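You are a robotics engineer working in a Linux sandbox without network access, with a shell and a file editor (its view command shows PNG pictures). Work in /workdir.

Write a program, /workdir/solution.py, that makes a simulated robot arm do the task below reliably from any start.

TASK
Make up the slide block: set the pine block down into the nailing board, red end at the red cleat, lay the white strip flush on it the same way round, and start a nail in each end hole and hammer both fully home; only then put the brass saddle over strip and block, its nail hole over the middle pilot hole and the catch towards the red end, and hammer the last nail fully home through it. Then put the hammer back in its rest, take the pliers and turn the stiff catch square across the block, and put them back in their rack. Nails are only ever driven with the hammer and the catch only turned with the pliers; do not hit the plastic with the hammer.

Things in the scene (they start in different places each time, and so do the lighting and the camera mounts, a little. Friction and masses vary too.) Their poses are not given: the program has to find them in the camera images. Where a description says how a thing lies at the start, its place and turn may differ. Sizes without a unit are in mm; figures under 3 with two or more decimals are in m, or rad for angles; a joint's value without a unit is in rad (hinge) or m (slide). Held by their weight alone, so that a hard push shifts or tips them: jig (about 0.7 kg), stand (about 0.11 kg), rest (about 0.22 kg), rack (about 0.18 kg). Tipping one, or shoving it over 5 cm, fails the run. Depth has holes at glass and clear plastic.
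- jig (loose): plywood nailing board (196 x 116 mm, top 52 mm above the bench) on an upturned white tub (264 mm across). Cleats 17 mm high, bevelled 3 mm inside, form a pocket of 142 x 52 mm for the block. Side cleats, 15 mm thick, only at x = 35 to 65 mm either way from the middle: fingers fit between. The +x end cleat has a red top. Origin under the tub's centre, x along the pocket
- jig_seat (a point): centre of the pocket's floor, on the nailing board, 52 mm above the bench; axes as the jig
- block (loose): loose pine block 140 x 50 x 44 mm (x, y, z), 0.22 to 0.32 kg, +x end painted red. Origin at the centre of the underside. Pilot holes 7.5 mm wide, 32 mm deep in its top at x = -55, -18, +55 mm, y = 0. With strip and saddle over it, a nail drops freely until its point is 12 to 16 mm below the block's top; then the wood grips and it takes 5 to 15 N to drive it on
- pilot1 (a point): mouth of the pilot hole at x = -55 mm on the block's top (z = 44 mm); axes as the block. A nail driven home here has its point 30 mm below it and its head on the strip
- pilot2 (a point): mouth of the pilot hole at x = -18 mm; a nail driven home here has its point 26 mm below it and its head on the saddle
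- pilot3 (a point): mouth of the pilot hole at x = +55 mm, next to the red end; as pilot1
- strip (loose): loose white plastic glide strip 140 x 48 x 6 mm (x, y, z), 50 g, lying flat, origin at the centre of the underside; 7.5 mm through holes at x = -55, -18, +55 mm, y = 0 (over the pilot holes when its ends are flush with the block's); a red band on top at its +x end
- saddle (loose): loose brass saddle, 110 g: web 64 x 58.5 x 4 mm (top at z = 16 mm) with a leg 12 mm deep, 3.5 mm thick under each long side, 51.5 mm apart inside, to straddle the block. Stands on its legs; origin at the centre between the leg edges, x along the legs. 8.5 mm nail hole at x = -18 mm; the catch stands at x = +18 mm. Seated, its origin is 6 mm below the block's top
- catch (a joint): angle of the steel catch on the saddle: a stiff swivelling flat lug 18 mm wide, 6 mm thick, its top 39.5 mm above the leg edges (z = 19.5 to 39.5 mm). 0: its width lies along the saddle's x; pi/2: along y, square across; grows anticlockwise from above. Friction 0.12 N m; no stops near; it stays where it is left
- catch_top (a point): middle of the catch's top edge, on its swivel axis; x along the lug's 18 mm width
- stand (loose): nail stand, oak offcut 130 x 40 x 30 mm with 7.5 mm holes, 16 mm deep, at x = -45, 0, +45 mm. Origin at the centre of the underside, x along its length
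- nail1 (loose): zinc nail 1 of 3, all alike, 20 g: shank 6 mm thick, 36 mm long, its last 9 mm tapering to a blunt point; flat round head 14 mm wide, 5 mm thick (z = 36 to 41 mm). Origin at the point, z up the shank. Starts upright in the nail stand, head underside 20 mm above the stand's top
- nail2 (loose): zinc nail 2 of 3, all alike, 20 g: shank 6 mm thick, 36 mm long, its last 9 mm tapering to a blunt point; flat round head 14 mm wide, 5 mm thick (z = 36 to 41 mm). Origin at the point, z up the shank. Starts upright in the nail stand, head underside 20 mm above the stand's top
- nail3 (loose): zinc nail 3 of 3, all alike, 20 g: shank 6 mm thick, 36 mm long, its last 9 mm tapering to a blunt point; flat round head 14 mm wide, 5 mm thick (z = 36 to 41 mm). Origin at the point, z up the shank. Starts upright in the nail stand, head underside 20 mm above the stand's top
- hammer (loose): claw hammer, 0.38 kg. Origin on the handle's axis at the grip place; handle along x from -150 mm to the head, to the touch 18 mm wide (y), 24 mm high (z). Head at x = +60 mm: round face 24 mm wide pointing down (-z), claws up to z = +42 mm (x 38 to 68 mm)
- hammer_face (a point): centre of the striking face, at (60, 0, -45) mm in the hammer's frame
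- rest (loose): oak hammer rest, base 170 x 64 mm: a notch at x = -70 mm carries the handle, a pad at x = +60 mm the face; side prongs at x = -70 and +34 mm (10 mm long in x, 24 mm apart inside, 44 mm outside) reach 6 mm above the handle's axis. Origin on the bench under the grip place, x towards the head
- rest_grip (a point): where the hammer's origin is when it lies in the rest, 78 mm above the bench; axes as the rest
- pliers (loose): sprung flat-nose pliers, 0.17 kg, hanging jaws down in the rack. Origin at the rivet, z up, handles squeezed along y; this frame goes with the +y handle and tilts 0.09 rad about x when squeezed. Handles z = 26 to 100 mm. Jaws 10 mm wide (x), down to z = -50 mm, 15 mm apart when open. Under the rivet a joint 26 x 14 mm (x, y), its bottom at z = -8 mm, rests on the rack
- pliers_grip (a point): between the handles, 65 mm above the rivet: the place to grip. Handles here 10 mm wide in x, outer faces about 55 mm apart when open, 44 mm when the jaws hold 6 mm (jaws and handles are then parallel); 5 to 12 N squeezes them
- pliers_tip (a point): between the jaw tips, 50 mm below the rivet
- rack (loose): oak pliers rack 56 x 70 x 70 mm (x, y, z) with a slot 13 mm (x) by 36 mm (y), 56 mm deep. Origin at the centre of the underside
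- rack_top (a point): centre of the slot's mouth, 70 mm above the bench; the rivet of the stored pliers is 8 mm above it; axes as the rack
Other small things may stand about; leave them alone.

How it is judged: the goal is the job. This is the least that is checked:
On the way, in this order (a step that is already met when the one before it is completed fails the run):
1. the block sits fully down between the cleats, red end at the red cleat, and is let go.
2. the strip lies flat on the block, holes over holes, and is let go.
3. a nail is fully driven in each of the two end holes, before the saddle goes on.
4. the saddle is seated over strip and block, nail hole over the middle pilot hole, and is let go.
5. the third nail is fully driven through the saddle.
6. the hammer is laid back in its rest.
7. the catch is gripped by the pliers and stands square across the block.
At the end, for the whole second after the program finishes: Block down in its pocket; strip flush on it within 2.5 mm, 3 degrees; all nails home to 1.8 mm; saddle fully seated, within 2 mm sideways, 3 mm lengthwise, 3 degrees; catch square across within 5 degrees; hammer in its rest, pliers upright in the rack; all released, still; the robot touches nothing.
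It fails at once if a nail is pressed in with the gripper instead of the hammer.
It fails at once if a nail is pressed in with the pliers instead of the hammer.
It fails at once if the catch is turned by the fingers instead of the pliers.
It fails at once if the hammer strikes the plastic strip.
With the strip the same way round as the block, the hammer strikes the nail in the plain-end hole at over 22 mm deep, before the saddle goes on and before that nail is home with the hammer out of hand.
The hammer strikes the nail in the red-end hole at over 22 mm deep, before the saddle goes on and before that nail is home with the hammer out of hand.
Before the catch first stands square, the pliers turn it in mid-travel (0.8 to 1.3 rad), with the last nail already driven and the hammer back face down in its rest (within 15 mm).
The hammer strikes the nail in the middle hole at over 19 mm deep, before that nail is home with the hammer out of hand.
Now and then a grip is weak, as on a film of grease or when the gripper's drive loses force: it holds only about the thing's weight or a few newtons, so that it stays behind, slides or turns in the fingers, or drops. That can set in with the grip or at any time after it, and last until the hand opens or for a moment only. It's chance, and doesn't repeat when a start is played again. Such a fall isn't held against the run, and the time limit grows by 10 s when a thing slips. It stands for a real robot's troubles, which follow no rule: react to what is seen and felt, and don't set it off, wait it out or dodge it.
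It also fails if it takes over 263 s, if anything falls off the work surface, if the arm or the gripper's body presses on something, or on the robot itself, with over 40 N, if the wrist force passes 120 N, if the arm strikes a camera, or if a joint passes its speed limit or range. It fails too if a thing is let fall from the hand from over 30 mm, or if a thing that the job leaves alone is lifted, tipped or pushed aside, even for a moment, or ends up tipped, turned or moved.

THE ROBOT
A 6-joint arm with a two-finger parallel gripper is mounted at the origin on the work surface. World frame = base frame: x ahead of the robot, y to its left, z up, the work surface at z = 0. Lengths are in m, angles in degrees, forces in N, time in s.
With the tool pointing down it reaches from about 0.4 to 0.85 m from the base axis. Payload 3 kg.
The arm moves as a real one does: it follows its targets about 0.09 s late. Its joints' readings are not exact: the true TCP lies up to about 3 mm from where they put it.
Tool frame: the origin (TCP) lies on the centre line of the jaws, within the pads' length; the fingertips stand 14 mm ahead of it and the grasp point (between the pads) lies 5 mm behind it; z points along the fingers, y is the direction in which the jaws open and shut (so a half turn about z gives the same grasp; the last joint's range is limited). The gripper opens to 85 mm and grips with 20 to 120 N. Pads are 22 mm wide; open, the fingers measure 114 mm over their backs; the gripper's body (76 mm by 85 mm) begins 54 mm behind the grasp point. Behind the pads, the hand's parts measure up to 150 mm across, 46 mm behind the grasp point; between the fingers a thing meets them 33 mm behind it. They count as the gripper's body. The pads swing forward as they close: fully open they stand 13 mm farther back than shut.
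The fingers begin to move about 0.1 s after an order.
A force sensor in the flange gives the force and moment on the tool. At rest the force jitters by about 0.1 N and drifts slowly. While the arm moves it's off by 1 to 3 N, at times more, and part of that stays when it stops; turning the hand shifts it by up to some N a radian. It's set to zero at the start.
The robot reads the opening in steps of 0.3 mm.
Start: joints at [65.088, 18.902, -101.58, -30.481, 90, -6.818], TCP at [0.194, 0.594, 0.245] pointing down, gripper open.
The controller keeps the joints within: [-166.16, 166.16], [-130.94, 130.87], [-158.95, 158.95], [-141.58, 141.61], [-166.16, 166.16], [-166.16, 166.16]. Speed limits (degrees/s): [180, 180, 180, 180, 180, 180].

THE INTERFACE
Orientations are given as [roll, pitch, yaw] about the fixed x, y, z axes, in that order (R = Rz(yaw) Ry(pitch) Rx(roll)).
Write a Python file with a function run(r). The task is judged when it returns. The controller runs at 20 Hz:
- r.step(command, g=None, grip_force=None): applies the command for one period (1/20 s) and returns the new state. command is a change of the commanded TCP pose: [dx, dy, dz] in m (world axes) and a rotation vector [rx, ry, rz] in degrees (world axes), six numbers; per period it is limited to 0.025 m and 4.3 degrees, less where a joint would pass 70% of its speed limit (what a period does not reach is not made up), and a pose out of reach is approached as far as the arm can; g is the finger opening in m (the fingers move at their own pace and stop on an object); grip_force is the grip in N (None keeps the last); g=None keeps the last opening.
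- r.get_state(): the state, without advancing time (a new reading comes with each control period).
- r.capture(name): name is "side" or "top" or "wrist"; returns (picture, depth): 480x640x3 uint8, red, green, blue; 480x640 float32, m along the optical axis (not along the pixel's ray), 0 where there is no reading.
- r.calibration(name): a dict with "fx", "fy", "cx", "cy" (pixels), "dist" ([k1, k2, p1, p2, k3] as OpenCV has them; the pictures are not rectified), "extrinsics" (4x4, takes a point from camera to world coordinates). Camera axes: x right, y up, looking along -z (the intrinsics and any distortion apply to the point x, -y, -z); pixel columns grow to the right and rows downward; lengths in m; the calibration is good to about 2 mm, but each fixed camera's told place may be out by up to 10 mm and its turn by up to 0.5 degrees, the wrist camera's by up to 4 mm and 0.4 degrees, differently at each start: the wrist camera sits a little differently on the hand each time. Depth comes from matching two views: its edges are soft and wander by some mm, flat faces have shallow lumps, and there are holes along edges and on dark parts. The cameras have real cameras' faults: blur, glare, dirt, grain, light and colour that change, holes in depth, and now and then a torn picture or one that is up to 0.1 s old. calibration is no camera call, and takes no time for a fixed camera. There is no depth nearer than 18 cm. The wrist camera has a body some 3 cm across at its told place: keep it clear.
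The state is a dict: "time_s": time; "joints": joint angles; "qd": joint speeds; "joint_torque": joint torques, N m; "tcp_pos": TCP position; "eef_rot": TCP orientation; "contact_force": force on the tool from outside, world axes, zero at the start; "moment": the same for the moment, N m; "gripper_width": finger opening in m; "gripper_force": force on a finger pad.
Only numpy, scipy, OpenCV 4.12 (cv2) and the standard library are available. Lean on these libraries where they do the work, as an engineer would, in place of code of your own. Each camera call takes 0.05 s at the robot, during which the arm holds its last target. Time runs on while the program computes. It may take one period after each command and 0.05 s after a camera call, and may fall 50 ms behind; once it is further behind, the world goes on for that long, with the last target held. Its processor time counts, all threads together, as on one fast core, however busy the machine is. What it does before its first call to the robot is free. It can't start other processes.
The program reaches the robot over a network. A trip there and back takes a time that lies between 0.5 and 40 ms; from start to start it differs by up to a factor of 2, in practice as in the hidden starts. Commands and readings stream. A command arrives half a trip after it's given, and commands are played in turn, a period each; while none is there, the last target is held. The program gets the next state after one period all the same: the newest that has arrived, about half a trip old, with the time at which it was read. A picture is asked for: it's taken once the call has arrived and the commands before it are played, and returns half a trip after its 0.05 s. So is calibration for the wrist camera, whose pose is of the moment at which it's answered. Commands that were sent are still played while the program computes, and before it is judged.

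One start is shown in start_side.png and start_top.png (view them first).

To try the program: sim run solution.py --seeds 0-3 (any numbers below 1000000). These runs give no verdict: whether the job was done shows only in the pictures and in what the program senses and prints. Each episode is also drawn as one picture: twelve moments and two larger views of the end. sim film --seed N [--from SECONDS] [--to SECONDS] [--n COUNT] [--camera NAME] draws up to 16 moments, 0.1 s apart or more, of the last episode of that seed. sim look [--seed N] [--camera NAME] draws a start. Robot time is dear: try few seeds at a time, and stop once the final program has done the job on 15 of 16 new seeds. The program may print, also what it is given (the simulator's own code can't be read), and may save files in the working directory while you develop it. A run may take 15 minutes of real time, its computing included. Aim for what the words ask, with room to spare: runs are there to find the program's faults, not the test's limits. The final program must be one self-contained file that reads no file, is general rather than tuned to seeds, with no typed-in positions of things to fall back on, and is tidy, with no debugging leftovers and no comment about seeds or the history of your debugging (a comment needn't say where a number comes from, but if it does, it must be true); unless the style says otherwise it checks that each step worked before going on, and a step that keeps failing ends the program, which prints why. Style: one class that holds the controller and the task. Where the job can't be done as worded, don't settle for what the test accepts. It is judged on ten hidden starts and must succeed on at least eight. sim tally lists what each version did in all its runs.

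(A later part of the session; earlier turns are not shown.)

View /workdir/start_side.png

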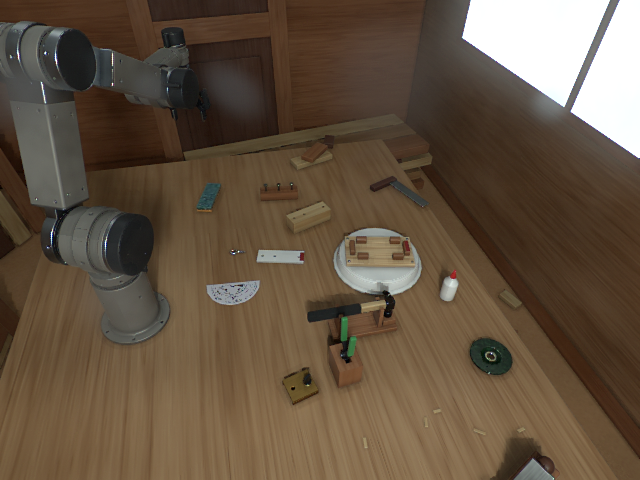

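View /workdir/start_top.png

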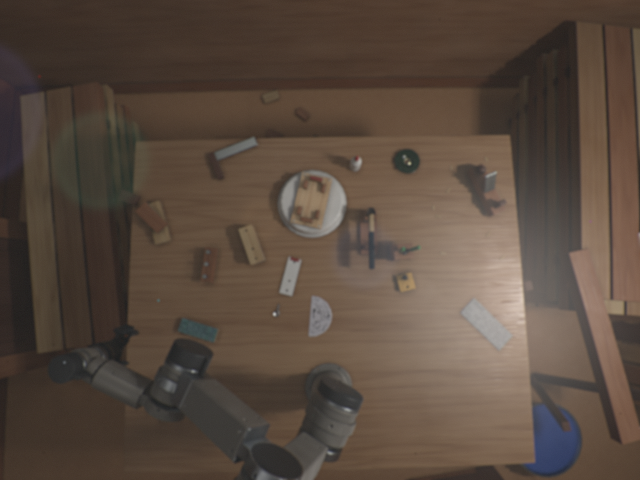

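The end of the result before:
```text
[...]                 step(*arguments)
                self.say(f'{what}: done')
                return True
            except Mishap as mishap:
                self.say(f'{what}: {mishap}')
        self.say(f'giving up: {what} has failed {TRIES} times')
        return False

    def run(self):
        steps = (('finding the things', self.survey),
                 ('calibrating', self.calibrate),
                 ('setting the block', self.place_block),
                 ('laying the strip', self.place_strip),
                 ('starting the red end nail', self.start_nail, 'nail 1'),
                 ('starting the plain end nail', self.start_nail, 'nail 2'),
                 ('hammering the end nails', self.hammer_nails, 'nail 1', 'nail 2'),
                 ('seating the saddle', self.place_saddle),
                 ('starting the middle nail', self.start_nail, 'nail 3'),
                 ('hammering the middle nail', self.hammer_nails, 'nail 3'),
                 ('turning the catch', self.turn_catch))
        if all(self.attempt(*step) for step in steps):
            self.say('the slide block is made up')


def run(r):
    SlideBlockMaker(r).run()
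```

```bash
cd /workdir && wc -l solution.py && sed -n 1,420p solution.py
```

```bash
cd /workdir && sed -n 420,860p solution.py
```

```bash
cd /workdir && sed -n 860,1230p solution.py
```

```bash
cd /workdir && sed -n 1230,1600p solution.py; cat dev/ed.py; sim tally
```

```text
1565 solution.py
"""Makes up the slide block: block, strip, two nails, saddle, third nail, catch.

Lengths are in mm, angles in degrees, forces in N.  Poses are 4x4 matrices.  The "hand" is the
tool frame turned over, so that its z points from the fingertips to the wrist and its x towards
the wrist camera.  Heights count from the bench as the wrist camera sees it.

Every step looks at what it is about to handle, acts, and checks the result.  A step that goes
wrong raises Mishap and is tried again; whatever was dropped is searched for and picked up.
"""
from collections import deque
from itertools import product
from types import SimpleNamespace as Record

import cv2
import numpy as np
from numpy.linalg import inv, norm
from scipy.optimize import least_squares
from scipy.spatial.transform import Rotation

# ---------------------------------------------------------------------------------- geometry


def frame(x=0.0, y=0.0, z=0.0, yaw=0.0, pitch=0.0, roll=0.0):
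    pose = np.eye(4)
    pose[:3, :3] = Rotation.from_euler('xyz', [roll, pitch, yaw], degrees=True).as_matrix()
    pose[:3, 3] = x, y, z
    return pose


def apply(pose, points):
    return np.asarray(points) @ pose[:3, :3].T + pose[:3, 3]


def difference(start, end):
    """Shift and rotation vector, in world axes, from one pose to another."""
    turn = Rotation.from_matrix(end[:3, :3] @ start[:3, :3].T).as_rotvec(degrees=True)
    return np.r_[end[:3, 3] - start[:3, 3], turn]


def displaced(pose, change):
    pose = pose.copy()
    pose[:3, :3] = Rotation.from_rotvec(change[3:], degrees=True).as_matrix() @ pose[:3, :3]
    pose[:3, 3] += change[:3]
    return pose


def offset(reference, pose):
    """Shift and rotation vector of a pose in the reference's own axes."""
    return difference(np.eye(4), inv(reference) @ pose)


def raised(pose, by):
    pose = pose.copy()
    pose[2, 3] += by
    return pose


def at_height(pose, z):
    return raised(pose, z - pose[2, 3])


def direction(vector):
    return np.degrees(np.arctan2(vector[1], vector[0]))


def tilt_of(pose):
    return np.degrees(np.arccos(np.clip(pose[2, 2], -1, 1)))


def levelled(pose):
    return frame(*pose[:3, 3], direction(pose[:, 0]))


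def outwards(pose):
    """The pose or its half turn, whichever has x pointing away from the robot."""
    return pose if pose[:2, 0] @ pose[:2, 3] > 0 else pose @ frame(yaw=180)


def grid(xs, ys, zs):
    return np.stack(np.meshgrid(xs, ys, zs), -1).reshape(-1, 3).astype(float)


def thinned(points, count):
    return points[np.linspace(0, len(points) - 1, min(count, len(points))).astype(int)]


def rectangle(length, width, z, x=0.0, y=0.0, step=2.0):
    """Points on the sides of a level rectangle, each followed by its outward normal."""
    along, across = (np.linspace(2 - s / 2, s / 2 - 2, int(s / step)) for s in (length, width))
    return np.array([(x + a, y + s * width / 2, z, 0, s, 0) for s in (-1, 1) for a in along]
                    + [(x + s * length / 2, y + a, z, s, 0, 0) for s in (-1, 1) for a in across])


def circle(diameter, z, x=0.0, hole=False):
    angles = np.linspace(0, 2 * np.pi, 24, endpoint=False)
    radial = np.c_[np.cos(angles), np.sin(angles), 0 * angles]
    return np.c_[radial * diameter / 2 + (x, 0, z), -radial if hole else radial]


def solid(*boxes):
    """A union of boxes, each (size, pose, radius of the edges along its z), and points on its skin."""
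    sizes, poses, radii = zip(*boxes)
    shape = Record(half=np.array(sizes) / 2, inverse=inv(np.array(poses)), radius=np.array(radii))
    points = np.vstack([apply(pose, grid(*(np.linspace(-s / 2, s / 2, int(s / 2) + 2) for s in size)))
                        for size, pose, _ in boxes])
    shape.skin = np.random.default_rng(0).permutation(points[abs(distance(shape, points) + 0.3) < 0.6])
    shape.centre = (shape.skin.min(0) + shape.skin.max(0)) / 2
    shape.span = norm(np.ptp(shape.skin, axis=0))
    return shape


def distance(shape, points):
    """Signed distance of points from a solid."""
    local = points @ shape.inverse[:, :3, :3].transpose(0, 2, 1) + shape.inverse[:, None, :3, 3]
    x, y, z = (abs(local) - shape.half[:, None]).transpose(2, 0, 1)

    def corner(a, b):
        return np.hypot(np.maximum(a, 0), np.maximum(b, 0)) + np.minimum(np.maximum(a, b), 0)

    radius = shape.radius[:, None]
    return corner(corner(x + radius, y + radius) - radius, z).min(0)


def pliers_solid(squeeze):
    """The pliers with each half turned this far from where jaws and handles are parallel."""
    half = (((12, 9, 70), frame(0, 17.5, 63), 2), ((10, 8, 30), frame(0, 9, 16, roll=-33), 0),
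            ((10, 7, 44), frame(0, -6.5, -28), 0))
    return solid(((16, 16, 26), frame(pitch=90), 8),
                 *((size, frame(yaw=side, roll=squeeze) @ pose, radius)
                   for side in (0, 180) for size, pose, radius in half))


# ------------------------------------------------------------------------------------- robot

SHOULDER, UPPER_ARM, FOREARM, SIDE_STEP, WRIST, TOOL = 275.52, 361.9, 314.84, 74.19, 232.02, 212.9
START_JOINTS = np.array([65.088, 18.902, -101.58, -30.481, 90, -6.818])
JOINT_RANGE = np.array([166.16, 130.87, 158.95, 141.58, 166.16, 166.16])
FRICTION_LAG = np.array([0.27, 0.27, 0.27, 0.27, 0.21, 0.19])  # servo error that just beats friction
SERVO_TIME = 0.29  # integral time of the joint servos, s
PERIOD = 0.05
WIDE_OPEN = 85.0
FLIP = frame(roll=180)


def wrist_pose(q):
    return (frame(0, 0, SHOULDER, q[0], q[1]) @ frame(0, 0, UPPER_ARM, pitch=-q[2])
            @ frame(0, SIDE_STEP, FOREARM, pitch=q[3]))


def hand_pose(q):
    return wrist_pose(q) @ frame(0, 0, WRIST, q[4] - 90) @ frame(TOOL, pitch=-90) @ frame(yaw=-q[5])


def joint_angles(hand):
    """Inverse kinematics, elbow up; None where the pose is out of reach."""
    x, y, z = apply(hand, (0, 0, TOOL))
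    reach = np.sqrt(max(x * x + y * y - SIDE_STEP ** 2, 1))
    q1 = direction((x, y)) - direction((reach, SIDE_STEP))
    turn = (frame(yaw=-q1) @ hand @ frame(pitch=90))[:3, :3]
    lean, q5, q6 = Rotation.from_matrix(turn).as_euler('YZX', degrees=True)
    out = reach - WRIST * np.sin(np.radians(lean))
    up = z - SHOULDER - WRIST * np.cos(np.radians(lean))
    cosine = (out * out + up * up - UPPER_ARM ** 2 - FOREARM ** 2) / (2 * UPPER_ARM * FOREARM)
    if abs(cosine) > 0.985:
        return None
    q3 = -np.degrees(np.arccos(cosine))
    q2 = direction((up, out)) - direction((UPPER_ARM + FOREARM * cosine, FOREARM * np.sqrt(1 - cosine ** 2)))
    q = np.array([q1, q2, q3, lean - q2 + q3, q5 + 90, q6])
    return q if np.all(abs(q) < JOINT_RANGE - 2) else None


def fingertip(width):
    """How far the fingertips stand ahead of the TCP; they swing on links 57.5 mm long."""
    return np.sqrt(57.5 ** 2 - (width / 2 - 5.5) ** 2) - 43.2


def finger_points(opening, width):
    """The room that the fingers take as they close from the opening to the width."""
    tip, pad = -fingertip(width), opening / 2
    one = np.vstack([grid((-11, -4, 4, 11), np.linspace(width / 2, pad + 8, 6), (tip, tip + 8)),
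                     grid((-13, 0, 13), (pad + 15,), (tip + 20,)),
                     grid((-14, 0, 14), (pad + 22, pad + 30), (tip + 44,))])
    return np.vstack([one, one * (1, -1, 1)])


def body_points(hand, q, opening):
    """Points, in the world, around the gripper's body, the camera and the arm's wrist."""
    knuckle = 58 + 0.2 * opening
    around = np.vstack([grid((-18, 0, 18), np.linspace(-knuckle, knuckle, 9), (50, 75)),
                        grid((60, 78, 96), (-20, 0, 20), (110, 145)),
                        *(circle(86 if z < 160 else 104, z)[::2, :3] for z in range(59, 260, 20))])
    link = apply(wrist_pose(q), grid((0,), (0,), np.linspace(0, WRIST, 9)))
    under = np.vstack([link + shift for shift in grid((-40, 0, 40), (-40, 0, 40), (-60,))])
    return np.vstack([apply(hand, around), under])


# ------------------------------------------------------------------------------------- things

PILOTS = (-55, -18, 55)
POCKET_FLOOR, BLOCK_TOP, NAIL_LENGTH, HEAD, PLIERS_SPREAD = 52, 44, 41, 5, 62
CLEATS = [(15, 46, x, 0) for x in (-78.5, 78.5)] + [(30, 15, x, y) for x in (-50, 50) for y in (-33.5, 33.5)]
FACE = frame(60, 0, -45)
X_AXIS, Y_AXIS, Z_AXIS = np.eye(3)

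# shape: the solid.  size, top, edges, holes: its flat top.  grip, width, force: the usual grasp.
# holds: (jaw axis, width, places) of the grasps that can be used on it however it lies.
# spare_holds: those good only for laying it down.  rests: (pitch, roll) in which it can be let go
# on the bench, to stay so or to tip on to the nearest face.
NAIL = Record(
    shape=solid(((14, 14, 5), frame(z=38.5), 7), ((6, 6, 30), frame(z=21), 3), ((4, 4, 6), frame(z=3), 2)),
    top=41, edges=circle(14, 41), grip=frame(z=28 + fingertip(14)), width=14, force=30,
    holds=[(frame(yaw=turn)[:3, 1], 14, [(0, 0, 38.5)]) for turn in (0, 45, 90, 135)],
    spare_holds=[(Y_AXIS, 6, [(0, 0, 23), (0, 0, 12)])], rests=[(81, 0)])
THINGS = {
    'jig': Record(
        shape=solid(((264, 264, 8), frame(z=4), 132), ((246, 246, 14), frame(z=15), 123),
                    ((236, 236, 18), frame(z=31), 118), ((196, 116, 12), frame(z=46), 0),
                    *(((length, width, 17), frame(x, y, 60.5), 0) for length, width, x, y in CLEATS)),
        size=(196, 116), top=52,
        edges=np.vstack([rectangle(196, 116, 52, step=4),
                         *(rectangle(length, width, 69, x, y) for length, width, x, y in CLEATS)])),
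    'stand': Record(shape=solid(((130, 40, 30), frame(z=15), 0)),
                    size=(130, 40), top=30, edges=rectangle(130, 40, 30)),
    'rack': Record(shape=solid(((56, 70, 70), frame(z=35), 0)),
                   size=(56, 70), top=70, edges=rectangle(56, 70, 70)),
    'rest': Record(shape=solid(((170, 64, 14), frame(-5, 0, 7), 0), ((36, 40, 19), frame(60, 0, 23.5), 0),
                               ((10, 44, 52), frame(-70, 0, 40), 0),
                               *(((10, 10, 70), frame(x, y, 49), 0) for x in (-70, 34) for y in (-17, 17)))),
    'block': Record(
        shape=solid(((140, 50, 44), frame(z=22), 0)), size=(140, 50), top=44, edges=rectangle(140, 50, 44),
        holes=np.vstack([circle(7.5, 44, x, True) for x in PILOTS]),
        grip=frame(z=16 + fingertip(50)), width=50, force=50,
        holds=[(Y_AXIS, 50, [(x, 0, z) for x in (0, -45, 45) for z in (22, 8, 36)]),
               (Z_AXIS, 44, [(x, y, 22) for x in (0, -45, 45) for y in (0, -14, 14)])],
        rests=[(0, roll) for roll in (0, 38, -38, 90, -90, 125, -125)]),
    'strip': Record(
        shape=solid(((140, 48, 6), frame(z=3), 0)), size=(140, 48), top=6, edges=rectangle(140, 48, 6),
        holes=np.vstack([circle(7.5, 6, x, True) for x in PILOTS]),
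        grip=frame(z=1 + fingertip(48)), width=48, force=30,
        holds=[(Y_AXIS, 48, [(x, 0, z) for x in (0, -25, 25, -60, 60) for z in (4.5, 1.5)])],
        rests=[(0, 0), (65, 0), (-65, 0)]),
    'saddle': Record(
        shape=solid(((64, 58.5, 4), frame(z=14), 0), ((20, 20, 3.5), frame(18, 0, 17.75), 10),
                    ((16, 10, 20), frame(18, 0, 29.5), 5), *(((64, 3.5, 12), frame(0, y, 6), 0) for y in (-27.5, 27.5))),
        size=(64, 58.5), top=16, edges=rectangle(64, 58.5, 16), holes=circle(8.5, 16, -18, True),
        grip=frame(z=2 + fingertip(58.5)), width=58.5, force=30,
        holds=[(Y_AXIS, 58.5, [(x, 0, 9) for x in (0, -18, 18)]), (X_AXIS, 64, [(0, y, 14) for y in (0, -18, 18)])],
        rests=[(0, 0), (45, 0), (-45, 0), (0, 45), (0, -45), (-90, 0), (0, 90), (0, -90)]),
    'hammer': Record(
        shape=solid(((25, 20, 132), frame(-84, pitch=90), 5), ((22, 18, 68), frame(15, pitch=90), 5),
                    ((24, 23, 28), frame(59.5), 3), ((24, 24, 32), frame(60, 0, -29), 12),
                    ((11, 23, 20), frame(56, 0, 22, pitch=-22), 0), ((7, 24, 20), frame(47, 0, 35, pitch=-55), 0)),
        grip=frame(3), width=18, force=110,
        holds=[(axis, width, [(x, 0, 0) for x in (3, -20, -42)]) for axis, width in ((Y_AXIS, 18), (Z_AXIS, 24))],
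        spare_holds=[(X_AXIS, 24, [(60, 0, -33)]),
                     *((axis, width, [(x, 0, 0) for x in (-70, -100, -130)])
                       for axis, width in ((Y_AXIS, 20), (Z_AXIS, 25)))],
        rests=[(0, 90), (0, -90)]),
    'pliers': Record(
        shape=pliers_solid(-5), shut=pliers_solid(3.5), grip=frame(z=70), width=35, force=40,
        holds=[(Y_AXIS, 35, [(0, 0, z) for z in (70, 55)])], rests=[(94, 0), (-94, 0)],
        spare_holds=[(frame(roll=-5 * side)[:3, 1], 9, [(0, side * (17.6 + 0.087 * z), z) for z in (44, 62, 80)])
                     for side in (1, -1)]),
    'nail 1': NAIL, 'nail 2': NAIL, 'nail 3': NAIL,
}
# For each nail: its hole in the stand, its pilot hole, and the thickness of what it holds down.
NAILS = {'nail 1': (45, 55, 6), 'nail 2': (0, -55, 6), 'nail 3': (-45, -18, 10)}

# Where the wrist camera looks from to find everything: (distance from the base, bearing).
SURVEY = ((560, 38), (580, 4), (540, -32), (450, -15), (680, -15), (680, 20), (450, 25), (540, 60), (540, -55))
# Where it looks for a fallen thing: (distance, bearing) from where that was last known to be.
SEARCH = ((0, 0), (130, 0), (-130, 0), (0, 22), (0, -22), (-130, 25), (-130, -25), (130, 25), (130, -25))
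CELL, MAP_CORNER, MAP_SHAPE = 3.0, np.array([-100.0, -900.0]), (400, 600)
SQUARE = np.ones((3, 3), np.uint8)
TRIES = 5


class Mishap(Exception):
    """Something went wrong that another try may put right."""


class SlideBlockMaker:
    def __init__(self, robot):
        cv2.setNumThreads(1)
        self.robot = robot
        self.opening, self.grip_force = WIDE_OPEN, 40.0
        self.rise = 0.0  # true height less reported height
        self.forces = deque(maxlen=3)
        self.read(robot.get_state())
        self.target = hand_pose(START_JOINTS)
        self.sent = self.turned_at = START_JOINTS
        self.plan = deque([START_JOINTS] * 4, maxlen=4)
        self.load, self.kick = np.zeros(6), np.zeros(6)
        self.lens = self.camera_model('wrist')
        self.mount = inv(self.hand) @ self.lens.pose
        self.ground = np.zeros(MAP_SHAPE, np.float32)  # heights of the things that have no model
        self.sightings, self.poses, self.homes = {}, {}, []
        self.astray, self.assembled, self.driven = set(), {'jig'}, set()
        self.held = self.hammer_at_start = None
        self.side_depth = robot.capture('side')[1]

    def say(self, text):
        print(f'{self.time:5.1f} s: {text}')

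    # ------------------------------------------------------------------------------ controller

    def read(self, state):
        roll, pitch, yaw = state['eef_rot']
        self.hand = raised(frame(*np.array(state['tcp_pos']) * 1000, yaw, pitch, roll) @ FLIP, self.rise)
        self.time = state['time_s']
        self.joints, self.joint_speeds = np.array(state['joints']), np.array(state['qd'])
        self.width, self.pad_force = state['gripper_width'] * 1000, state['gripper_force']
        self.forces.append(np.array(state['contact_force']))

    def solve(self, hand):
        return joint_angles(raised(hand, -self.rise))

    def reach(self, hand):
        q = self.solve(hand)
        if q is None:
            raise Mishap(f'the arm cannot reach {hand[:3, 3].round()}')
        return q

    def beat_friction(self, q):
        """Joint command for q.  A joint sticks until its servo has wound the load on it from one
        side of its friction to the other; a decaying kick does that at once."""
        self.plan.append(q)
        error = self.plan[0] - self.joints
        stuck = abs(self.joint_speeds) < 0.12
        self.load = np.clip(self.load + stuck * error * PERIOD / (FRICTION_LAG * SERVO_TIME), -1, 1)
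        moving = abs(q - self.turned_at) > 0.012
        left_off = stuck & (abs(error) > 0.04) & (abs(q - self.plan[0]) < 0.03)
        wanted = np.where(left_off, np.sign(error), np.where(moving, np.sign(q - self.turned_at), self.load))
        self.turned_at = np.where(moving, q, self.turned_at)
        self.kick = self.kick * (1 - PERIOD / SERVO_TIME) + FRICTION_LAG * (wanted - self.load)
        self.load = wanted
        return q + self.kick

    def tick(self, target=None):
        """One control period.  Raises Mishap as soon as the fingers close on nothing."""
        target = self.target if target is None else target
        command = self.beat_friction(self.reach(target))
        step = difference(hand_pose(self.sent), hand_pose(command))
        self.target, self.sent = target.copy(), command
        self.read(self.robot.step(np.r_[step[:3] / 1000, step[3:]], self.opening / 1000, self.grip_force))
        if self.held and self.width < self.held.width - 5:
            name = self.let_go()
            self.astray.add(name)
            raise Mishap(f'the {name} has slipped out of the fingers')

    def wait(self, seconds):
        for _ in range(round(seconds / PERIOD)):
            self.tick()

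    def follow(self, path, speed=450.0, acceleration=1900.0):
        """Runs smoothly along path(0..1), within the limits of the hand's and the joints' speeds."""
        poses = [path(u) for u in np.linspace(0, 1, 7)]
        steps = np.array([difference(a, b) for a, b in zip(poses, poses[1:])])
        way, turn = 6 * norm(steps[:, :3], axis=1).max(), 6 * norm(steps[:, 3:], axis=1).max()
        sweep = 6 * abs(np.diff([self.reach(pose) for pose in poses], axis=0)).max()
        seconds = max(1.5 * way / speed, np.sqrt(6 * way / acceleration),
                      1.5 * turn / 72, np.sqrt(6 * turn / 400), 1.5 * sweep / 100)
        for u in np.linspace(0, 1, int(np.ceil(seconds / PERIOD - 0.5)) + 1)[1:]:
            self.tick(path(u * u * (3 - 2 * u)))

    def move(self, goal, **pace):
        start, change = self.target, difference(self.target, goal)
        self.follow(lambda u: displaced(start, change * u), **pace)

    def lift(self, by, **pace):
        self.move(raised(self.target, by), **pace)

    def settle(self, within=1.0):
        self.wait(0.1)
        for _ in range(24):
            before = self.hand[:3, 3]
            self.tick()
            if norm(self.hand[:3, 3] - before) < 0.15 and norm(self.hand[:3, 3] - self.target[:3, 3]) < within:
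                return

    def feel(self, stages, force=4.0):
        """Goes straight through (pose, speed) stages and stops if it meets something.
        Returns how far short of the last pose that happened, or None."""
        zero, goal = np.mean(self.forces, 0), stages[-1][0]
        ahead = goal[:3, 3] - self.target[:3, 3]
        ahead /= max(norm(ahead), 1e-6)
        way, start = [], self.target
        for pose, speed in stages:
            change = difference(start, pose)
            count = int(np.ceil(norm(change[:3]) / (speed * PERIOD)))
            way += [displaced(start, change * u) for u in np.linspace(0, 1, count + 1)[1:]]
            start = pose
        for pose in way + [goal] * 3:
            self.tick(pose)
            if (zero - self.forces[-1]) @ ahead > force:
                short = (goal[:3, 3] - self.hand[:3, 3]) @ ahead
                self.tick(displaced(goal, np.r_[-ahead * (short + 0.3), 0, 0, 0]))
                return short
        return None

    def fingers(self, opening, force=None):
        self.opening, self.grip_force = np.clip(opening, 0, WIDE_OPEN), force or self.grip_force
        self.wait(0.2)
        for _ in range(30):
            before = self.width
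            self.tick()
            if abs(self.width - before) < 0.4:
                return

    # ------------------------------------------------------------------------------- free room

    @staticmethod
    def cells(points):
        index = np.clip(((points[..., :2] - MAP_CORNER) / CELL).astype(int), 0, np.array(MAP_SHAPE) - 1)
        return index[..., 0], index[..., 1]

    @staticmethod
    def widened(heights, by):
        return cv2.dilate(heights, np.ones((2 * round(by / CELL) + 1,) * 2, np.uint8))
```

```text

    def stamped(self, heights, without=None):
        for name, pose in self.poses.items():
            if name != without:
                points = apply(pose, THINGS[name].shape.skin)
                np.maximum.at(heights, self.cells(points), points[:, 2].astype(np.float32))
        return heights

    def skyline(self, without=None):
        """Height map of everything on the bench but this thing, or the one in the hand."""
        return self.stamped(self.ground.copy(), self.held.name if self.held else without)

    @staticmethod
    def sound(view):
        """Where the depth is not smeared across an edge."""
        return (view.depth > 0) & (cv2.morphologyEx(view.depth, cv2.MORPH_GRADIENT, SQUARE) < 0.027 * view.depth)

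    def chart(self, views):
        """Enters into the ground map what the views show, leaving out the things that have a model."""
        seen = np.full(MAP_SHAPE, -100, np.float32)
        for view in views:
            sound = self.sound(view)
            heights = view.height * (view.height > 0.012 * view.depth)
            np.maximum.at(seen, self.cells(view.points[sound]), heights[sound])
        modelled = self.widened(self.stamped(np.zeros(MAP_SHAPE, np.float32)), 9) > 0
        self.ground = np.where((seen >= 0) & ~modelled, seen, self.ground)

    def room(self, hand, opening, width, skyline, wide):
        """Least height of the fingers, and of the rest of the hand, above what lies under them."""
        q = self.solve(hand)
        if q is None:
            return -np.inf, -np.inf
        tips, body = apply(hand, finger_points(opening, width)), body_points(hand, q, opening)
        return np.min(tips[:, 2] - skyline[self.cells(tips)]), np.min(body[:, 2] - wide[self.cells(body)])

    def safe_height(self, start, goal):
        """The lowest height at which the hand, and what it holds, can swing between two poses."""
        z = max(start[2, 3], goal[2, 3])
        first, last = self.reach(at_height(start, z)), self.reach(at_height(goal, z))
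        opening = self.width if self.held else max(self.opening, self.width)
        carried = finger_points(opening, min(self.opening, self.width))
        if self.held:
            carried = np.vstack([carried, apply(self.held.pose, self.held.outline)])
        points = []
        for q in np.linspace(first, last, int(abs(last - first).max() / 1.5) + 1):
            hand = raised(hand_pose(q), self.rise)
            points += [apply(hand, carried), body_points(hand, q, opening)]
        points = np.vstack(points)
        margin = 40 if self.held and self.held.name == 'hammer' else 12  # its head sinks if the grip weakens
        return z + margin + np.max(self.widened(self.skyline(), 9)[self.cells(points)] - points[:, 2])

    def swing_over(self, goal):
        """Rises as far as needed and swings to above the goal."""
        z = self.safe_height(self.target, goal)
        self.lift(max(z - self.target[2, 3], 0))
        first, last = self.reach(self.target), self.reach(at_height(goal, max(z, goal[2, 3])))
        self.follow(lambda u: raised(hand_pose(first + (last - first) * u), self.rise))

    def travel(self, goal, within=1.0):
        self.swing_over(goal)
        self.move(goal)
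        self.settle(within)

    # ---------------------------------------------------------------------------------- seeing

    def camera_model(self, name):
        told = self.robot.calibration(name)
        lens = Record(matrix=np.array([[told['fx'], 0, told['cx']], [0, told['fy'], told['cy']], [0, 0, 1]]),
                      distortion=np.array(told['dist'], float), pose=np.array(told['extrinsics'], float) @ FLIP)
        lens.pose[:3, 3] *= 1000
        pixels = np.dstack(np.meshgrid(np.arange(640.0), np.arange(480.0))).reshape(-1, 1, 2)
        rays = cv2.undistortPoints(pixels, lens.matrix, lens.distortion).reshape(480, 640, 2)
        lens.rays = np.dstack([rays, np.ones((480, 640))]).astype(np.float32)
        return lens

    def look(self, twice=True):
        """A wrist picture with its points in the world.  With the hand empty, the bench sets the heights.
        A second shot fills the first one's holes in depth and may be less glaring."""
        rgb, depth = self.robot.capture('wrist')
        if twice:
            self.read(self.robot.get_state())
            later_rgb, later_depth = self.robot.capture('wrist')
            depth = np.where(later_depth > 0, later_depth, depth)
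            rgb = min(later_rgb, rgb, key=lambda picture: np.count_nonzero(picture > 250) // 3000)
        depth = cv2.medianBlur(depth, 3) * 1000
        points = cv2.transform(self.lens.rays * depth[..., None], (self.hand @ self.mount)[:3])
        bench = points[::4, ::4][(depth[::4, ::4] > 0) & (abs(points[::4, ::4, 2]) < 9)]
        if not self.held and len(bench) > 1500:
            bench = bench[abs(bench[:, 2] - np.percentile(bench[:, 2], 40)) < 2.5]
            level = float(np.median(bench[:, 2]))
            self.shift_heights(-level)
            points[..., 2] -= level
        return Record(colour=cv2.GaussianBlur(cv2.medianBlur(rgb, 3).astype(np.float32), (0, 0), 0.7),
                      depth=depth, points=points, height=np.where(depth > 0, points[..., 2], np.float32(-100)),
                      hand=self.hand, camera=self.hand @ self.mount, bench=bench)

    def shift_heights(self, by):
        self.rise += by
        self.hand, self.target = raised(self.hand, by), raised(self.target, by)

    def look_at(self, pose, above, back=35.0, lean=0.0):
        """Looks down, with the hand this far above the pose and behind it, and leaning to the right."""
        goal = outwards(levelled(pose)) @ frame(roll=lean) @ frame(-back, 0, above)
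        if not self.held:
            self.opening = WIDE_OPEN
        self.travel(at_height(goal, max(goal[2, 3], self.safe_height(goal, goal))))
        return self.look()

    def pixels(self, view, points):
        local = apply(inv(view.camera), np.reshape(points, (-1, 3)))
        slopes = np.c_[np.clip(local[:, :2] / local[:, 2:], -1, 1), np.ones(len(local))]
        return cv2.projectPoints(slopes, np.zeros(3), np.zeros(3), self.lens.matrix, self.lens.distortion)[0][:, 0]

    def sample(self, view, image, points):
        """What an image of this view holds where the points appear."""
        where = self.pixels(view, points).astype(np.float32).reshape(len(points), -1, 2)
        values = cv2.remap(image, where, None, cv2.INTER_NEAREST if image.ndim == 2 else cv2.INTER_LINEAR,
                           borderValue=(-100,) * 3)
        return values.reshape(points.shape[:-1] + image.shape[2:])

    def spot(self, view, image, pose, x, y, z, radius=2.0):
        """The median of an image over a small square on a thing."""
        steps = np.linspace(-radius, radius, 5)
        return np.median(self.sample(view, image, apply(pose, grid(x + steps, y + steps, (z,)))), 0)

    def edge_offsets(self, view, points, normals, reach, colour):
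        """How far along its normal from each point there is a step, and where one was found."""
        steps = np.linspace(-reach, reach, 25)
        if colour:
            profile = self.sample(view, view.colour, points[:, None] + normals[:, None] * steps[:, None])
            slope = norm(np.gradient(profile, axis=1), axis=2)
            weight = np.maximum(slope - 0.6 * slope.max(1, keepdims=True), 1e-9)
            offsets = weight @ steps / weight.sum(1)
            return offsets, (slope.max(1) > 0.8) & (abs(offsets) < 0.8 * reach)
        level = points[:, 2:] - 3
        wall_seen = np.sum((view.camera[:3, 3] - points) * normals, 1) > 0
        points = points - 3 * wall_seen[:, None] * Z_AXIS
        heights = self.sample(view, view.height, points[:, None] + normals[:, None] * steps[:, None])
        inside = (heights > level) & (heights < level + 11)
        offsets = (inside.sum(1) - len(steps) / 2) * (steps[1] - steps[0])
        return offsets, inside[:, 0] & (heights[:, -1] < level[:, 0])

    def fit_edges(self, view, pose, edges, reaches=(7, 3), colour=False, free=(0, 1, 5)):
        """Moves a flat outline on to the steps in height, or in colour, that the view shows.
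        Returns the pose and the share of the outline that lies on a step."""
        free = list(free)
        for reach in reaches:
            normals = edges[:, 3:]
            offsets, found = self.edge_offsets(view, apply(pose, edges[:, :3]), normals @ pose[:3, :3].T,
                                               reach, colour)
            sight = edges[:, :3] - apply(inv(pose), view.camera[:3, 3])
            gain = normals - np.outer(np.sum(sight * normals, 1) / sight[:, 2], Z_AXIS)
            rows = np.c_[np.c_[gain, np.radians(np.cross(edges[:, :3], gain))][:, free], np.ones(len(edges))][found]
            matrix = np.vstack([rows, np.diag([0.03] * len(free) + [8.0 if 2 in free else 1.5])])
            wanted = np.r_[offsets[found], np.zeros(len(free) + 1)]
            fit = least_squares(lambda x: matrix @ x - wanted, np.zeros(len(free) + 1), lambda x: matrix.copy(),
                                loss='cauchy', f_scale=reach / 6, max_nfev=15)
            change = np.zeros(6)
            change[free] = fit.x[:-1]
            pose = pose @ displaced(np.eye(4), change)
        return pose, np.sum(abs(fit.fun[:len(rows)]) < (0.5 if colour else 1.2)) / len(edges)

    @staticmethod
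    def fit_solid(points, shape, pose, free=range(6), scale=1.0, rounds=20):
        """Moves a solid on to points.  Returns the pose and the share of the points on its skin."""
        free, local = list(free), apply(inv(pose), points) - shape.centre

        def moved(x):
            change = np.zeros(6)
            change[free] = x
            return displaced(np.eye(4), change)

        def gaps(x):
            return np.r_[distance(shape, apply(inv(moved(x)), local) + shape.centre), 0.01 * x]

        fit = least_squares(gaps, np.zeros(len(free)), loss='cauchy', f_scale=scale, max_nfev=rounds, ftol=1e-4)
        return (pose @ frame(*shape.centre) @ moved(fit.x) @ frame(*-shape.centre),
                np.mean(abs(fit.fun[:len(points)]) < 1.5 * scale))

    def track(self, points, shape, pose, free=range(6), reach=12.0, scale=1.0):
        """Fits a solid to those points that lie near where it is thought to be."""
        share = 0.0
        for near, softness in ((reach, 3 * scale), (4 * scale, scale)):
            local = apply(inv(pose), points)
            boxed = points[norm(local - shape.centre, axis=1) < shape.span / 2 + near]
            boxed = thinned(boxed, 6000)
            close = boxed[distance(shape, apply(inv(pose), boxed)) < near]
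            if len(close) < 30:
                return pose, 0.0
            pose, share = self.fit_solid(thinned(close, 600), shape, pose, free, softness)
        return pose, share

    def measure(self, view, name, pose, reaches=(7, 3)):
        """Refines the pose of a level thing: by depth, then, for the three parts, by colour."""
        thing = THINGS[name]
        pose, share = self.fit_edges(view, pose, thing.edges, reaches)
        if hasattr(thing, 'holes'):
            fine, fine_share = self.fit_edges(view, pose, np.vstack([thing.edges, thing.holes]), (2, 1.5), True)
            if fine_share > 0.5 and abs(offset(pose, fine)).max() < 1.2:
                pose = fine
        return pose, share

    def lies_flat(self, view, name, pose):
        """Whether the part's top is at the height that the pose gives it, all over."""
        (length, width), top = THINGS[name].size, THINGS[name].top
        errors = np.array([self.spot(view, view.height, pose, x, y, top) - pose[2, 3] - top
                           for x in (7 - length / 2, 0, length / 2 - 7) for y in (7 - width / 2, width / 2 - 7)])
        errors = errors[errors > -90]
        return len(errors) >= 3 and abs(errors).max() < 1.5

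    def marks(self, view, name, pose):
        """Positive if the marks that tell a thing, and which way round it is, are where they belong."""
        def redder_end(x, z, margin):
            (red, green, _), (other_red, other_green, _) = (
                self.spot(view, view.colour, pose, end, 0, z, 3) + 1 for end in (x, -x))
            return red / green - other_red / other_green - margin if min(green, other_green) > 0 else 0.0

        def points_near(x, radius, low, high):
            local = apply(inv(pose), view.points[view.height > pose[2, 3] + low])
            return np.sum((norm(local[:, :2] - (x, 0), axis=1) < radius) & (local[:, 2] < high))

        if name == 'jig':
            return redder_end(80, 69, 0.1)
        if name == 'strip':
            return redder_end(64.5, 6, 0.15)
        if name == 'block':
            shade = [self.spot(view, view.colour, pose, x, 0, 44, 1.5).sum() + 1 for x in (*PILOTS, 18)]
            return 0.85 - max(shade[:3]) / shade[3] if min(shade) > 0 else 0.0
        if name == 'saddle':
            return points_near(18, 10, 20, 43) - 12
        return min(points_near(x, 9, 48, 60) for x in (-45, 0, 45)) - 8

    @staticmethod
    def blobs(mask, least):
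        count, labels, stats, _ = cv2.connectedComponentsWithStats(mask.astype(np.uint8))
        return [labels == label for label in range(1, count) if stats[label, cv2.CC_STAT_AREA] >= least]

    def detect(self, view, name):
        """Finds a thing that stands on the bench by its flat top.  Returns a score and the pose."""
        thing, found = THINGS[name], [(0.0, None)]
        flat = (abs(cv2.medianBlur(view.height, 5) - thing.top) < 3).astype(np.uint8)
        for blob in self.blobs(cv2.morphologyEx(flat, cv2.MORPH_OPEN, np.ones((7, 7), np.uint8)), 300):
            points = view.points[blob & (abs(view.height - thing.top) < 4)]
            centre, sides, angle = cv2.minAreaRect(points[:, :2].copy())
            for quarter in range(4):
                if np.all(abs(np.roll(sides, quarter) - thing.size) < 8 + 0.03 * np.array(thing.size)):
                    pose, share = self.fit_edges(view, frame(*centre, 0, angle + 90 * quarter), thing.edges)
                    if share > 0.45 and self.marks(view, name, pose) > 0:
                        found.append((share, pose))
        return max(found, key=lambda item: item[0])

    def detect_hammer(self, view):
        """Finds the hammer in its rest by the claws that stand above the level handle."""
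        shape, found = THINGS['hammer'].shape, [(0.0, None)]
        level = view.points[abs(view.height - 89) < 3]
        claws = cv2.dilate((abs(view.height - 114) < 9).astype(np.uint8), np.ones((9, 9), np.uint8))
        for blob in self.blobs(claws, 250):
            head = np.median(view.points[blob & (abs(view.height - 114) < 9)], 0)
            away = level[:, :2] - head[:2]
            away = away[abs(norm(away, axis=1) - 65) < 40]
            if len(away) > 150:
                pose = frame(*head[:2], 78, direction(-np.median(away, 0))) @ frame(-48)
                pose, share = self.track(view.points[view.height > 85], shape, pose, (0, 1, 5), scale=1.5)
                seen = self.sample(view, view.height, apply(pose, grid(range(-60, 30, 3), (0,), (11,))))
                if share > 0.7 and np.mean(abs(seen - 89) < 5) > 0.7:
                    found.append((share, pose))
        return max(found, key=lambda item: item[0])

    def detect_rack(self, view):
        """Finds the rack by the pliers' handles that stand above it."""
        rack, found = THINGS['rack'], [(0.0, None)]
        tall = view.points[cv2.erode((abs(view.height - 150) < 35).astype(np.uint8), None) > 0][:, :2]
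        for blob in self.blobs(abs(cv2.medianBlur(view.height, 5) - rack.top) < 3, 150):
            near = tall[norm(tall - np.median(view.points[blob], 0)[:2], axis=1) < 65]
            if len(near) > 100:
                centre, sides, angle = cv2.minAreaRect(near)
                if 45 < max(sides) < 90 and min(sides) < 35:
                    pliers, share = self.track(view.points[view.height > 80], THINGS['pliers'].shape,
                                               frame(*centre, 78, angle + 90 * (sides[0] > sides[1])), (0, 1, 5),
                                               scale=1.5)
                    pose, outline = self.fit_edges(view, at_height(pliers, 0), rack.edges)
                    if share > 0.6 and outline > 0.5:
                        found.append((outline, pose))
        return max(found, key=lambda item: item[0])

    def find_head(self, view, hole, low, high):
        """Centre of the top of a nail's head between two heights above a hole, or None."""
        local = apply(inv(hole), view.points[view.height > hole[2, 3] + low])
        local = local[(norm(local[:, :2], axis=1) < 15) & (local[:, 2] < high)]
        if len(local) < 60:
            return None
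        local = local[abs(local[:, 2] - np.percentile(local[:, 2], 70)) < 1.8]
        if len(local) < 40:
            return None
        nail = hole @ frame(*local[:, :2].mean(0), np.median(local[:, 2]) - NAIL_LENGTH)
        nail, share = self.fit_edges(view, nail, NAIL.edges, (3,), free=(0, 1))
        return apply(inv(hole) @ nail, (0, 0, NAIL_LENGTH)) if share > 0.4 else None

    def recognise(self, view, name):
        """Finds a thing, lying any way, among what the view shows above the known scene."""
        shape, skyline = THINGS[name].shape, self.skyline(name)
        new = view.height > self.widened(skyline, 3)[self.cells(view.points)] + 3.8
        new = cv2.morphologyEx((new & self.sound(view)).astype(np.uint8), cv2.MORPH_OPEN, SQUARE)
        tries = []
        for blob in self.blobs(cv2.dilate(new, SQUARE, iterations=6), 300):
            points = thinned(view.points[blob & (new > 0)], 300)
            for tool in {'hammer', 'pliers'} - {name}:  # these may be some mm from where the survey put them
                points = points[distance(THINGS[tool].shape, apply(inv(self.poses[tool]), points)) > 8]
            whole = not (blob[[0, -1]].any() or blob[:, [0, -1]].any())
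            if len(points) > 40 and (whole or shape.span > 100):
                tries += [(self.agreement(view, name, pose, points, skyline, 4.0), pose, points)
                          for pose in self.guesses(name, points)]
        found = [(0.0, None)]
        for _, pose, points in sorted(tries, key=lambda item: -item[0])[:16]:
            for scale in (3.0, 1.0):
                pose, _ = self.fit_solid(points, shape, pose, scale=scale, rounds=12)
            score = self.agreement(view, name, pose, points, skyline, 1.6)
            sight = view.camera[:3, 3] - pose[:3, 3]
            if name in ('block', 'strip') and pose[:3, 2] @ sight > 0.35 * norm(sight):
                score += 0.15 * np.sign(self.marks(view, name, pose))
            if score > 0.55:
                found.append((score - norm(points.mean(0) - self.poses[name][:3, 3]) / 2000, pose))
        return max(found, key=lambda item: item[0])[1]

    def guesses(self, name, points):
        """Rough poses of a thing that these points may belong to: where it was last seen, and each of
        the 24 ways of lying square with the points' own axes."""
        shape = THINGS[name].shape
        centre, sides, angle = cv2.minAreaRect(points[:, :2].copy())
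        if not 0.2 * shape.span < max(sides) < 1.3 * shape.span + 15:
            return []
        lengthwise = np.linalg.eigh(np.cov(points.T))[1][:, 2]
        bases = (frame(yaw=angle), frame(yaw=direction(lengthwise), pitch=-np.degrees(np.arcsin(lengthwise[2]))))
        poses = [self.poses[name]]
        for base, turn in product(bases, Rotation.create_group('O').as_matrix()):
            pose = base.copy()
            pose[:3, :3] = base[:3, :3] @ turn
            low, high = np.percentile(apply(inv(base), points), (1, 99), axis=0)
            skin = shape.skin[:300] @ turn.T
            shift = (low + high - skin.min(0) - skin.max(0)) / 2
            pose[:3, 3] = apply(base, (*shift[:2], high[2] - skin[:, 2].max()))
            poses.append(pose)
        return poses

    def agreement(self, view, name, pose, points, skyline, tolerance):
        """Share of the points on the thing, less the shares of it in empty air or under the ground."""
        shape = THINGS[name].shape
        on_skin = abs(distance(shape, apply(inv(pose), thinned(points, 300)))) < tolerance
        skin = apply(pose, shape.skin[:300])
        depth = self.sample(view, cv2.erode(view.depth, SQUARE), skin)
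        in_air = depth > apply(inv(view.camera), skin)[:, 2] + 2 * tolerance
        buried = skin[:, 2] < skyline[self.cells(skin)] - 2 * tolerance
        return on_skin.mean() - 1.5 * in_air.mean() - buried.mean() - 3 * np.mean(skin[:, 2] < -tolerance)

    def search(self, name):
        """Looks for a thing that has gone astray, first around where it was last known to be."""
        last = self.poses[name]
        self.opening = WIDE_OPEN
        for out, aside in SEARCH:
            radius = np.clip(norm(last[:2, 3]) + out - 20, 390, 740)
            self.travel(frame(yaw=direction(last[:, 3]) + aside) @ frame(radius, 0, 290), 2.0)
            pose = self.recognise(self.look(), name)
            if pose is not None and self.examine(name, pose):
                return self.say(f'found the {name}, tilted {tilt_of(self.poses[name]):.0f} degrees')
            self.poses[name] = last
        raise Mishap(f'cannot find the {name}')

    def examine(self, name, pose):
        """Measures a thing from close by, until it lies still; returns False if it was something else."""
        shape = THINGS[name].shape
        for _ in range(4):
            self.poses[name], centre = pose, apply(pose, shape.centre)
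            target, lean = frame(*centre[:2], apply(pose, shape.skin)[:, 2].max(), direction(centre)), 0
            if name == 'block' and abs(pose[2, 2]) < 0.5:
                # On its side, it shows which face has the holes only to a slanting view.
                target = outwards(frame(*target[:3, 3], direction(pose[:, 2]) + 90))
                lean = 35 * np.sign(offset(target, self.poses['jig'])[1])
            view = self.look_at(target, max(68, 0.72 * shape.span), 28, lean)
            pose = self.recognise(view, name)
            if pose is None:
                return False
            if norm(apply(pose, shape.centre) - centre) < 6:
                break
        self.poses[name] = pose @ frame(yaw=direction(pose[2, :2])) if name in NAILS else pose
        self.chart([view])
        return True

    # -------------------------------------------------------------------------------- handling

    def grasp(self, name, hand, width):
        """Closes the fingers, from this hand pose, on a thing that is this wide between them."""
        thing, pose = THINGS[name], self.poses[name]
        grip = inv(hand) @ pose
        inside = apply(grip, thing.shape.skin)
        depth = inside[abs(inside[:, 0]) < 20, 2].max() + fingertip(width)
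        self.opening = self.clear_opening(name, width)
        self.swing_over(hand @ frame(z=depth + 6))
        if tilt_of(hand) > 3:
            self.move(hand @ frame(z=depth + 6))
            self.settle()
        self.move(hand @ frame(z=4), speed=150 if tilt_of(hand) > 3 else 300)
        self.settle(0.8)
        if (self.feel([(hand, 20)], 6.0) or 0) > 2.5:
            self.move(hand @ frame(z=depth + 6))
            self.astray.add(name)
            raise Mishap(f'the fingers met something on the way to the {name}')
        self.fingers(width - 14, thing.force)
        if abs(self.width + 1.5 - width) > 4:
            self.fingers(self.clear_opening(name, width))
            self.move(hand @ frame(z=depth + 6))
            self.astray.add(name)
            raise Mishap(f'the fingers missed the {name}')
        grip[[0, 2], 3] = (inv(self.hand) @ pose)[[0, 2], 3]
        self.held = Record(name=name, pose=grip, width=self.width, opening=self.clear_opening(name, width),
                           outline=thing.shape.skin[:400], usual=abs(offset(thing.grip, inv(grip))).max() < 15,
                           seen=False, neck=None, slipped=False)
        self.astray.discard(name)

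    @staticmethod
    def clear_opening(name, width):
        return 13 + (PLIERS_SPREAD if (name, width) == ('pliers', THINGS['pliers'].width) else width)

    def let_go(self):
        name = self.held.name
        self.poses[name], self.held = self.hand @ self.held.pose, None
        return name

    def release(self, extra=0.0):
        """Opens the fingers and draws them back off the thing."""
        held = self.held
        inside = apply(held.pose, held.outline)
        self.let_go()
        self.fingers(held.opening + extra)
        self.move(self.target @ frame(z=inside[abs(inside[:, 0]) < 25, 2].max(initial=0) + 18), acceleration=1200)

    def holding(self, pose):
        """The hand pose that puts the held thing at this pose."""
        return pose @ inv(self.held.pose)

    def check_grip(self):
        """Looks whether the held thing has moved in the fingers, and allows for it if it has."""
```

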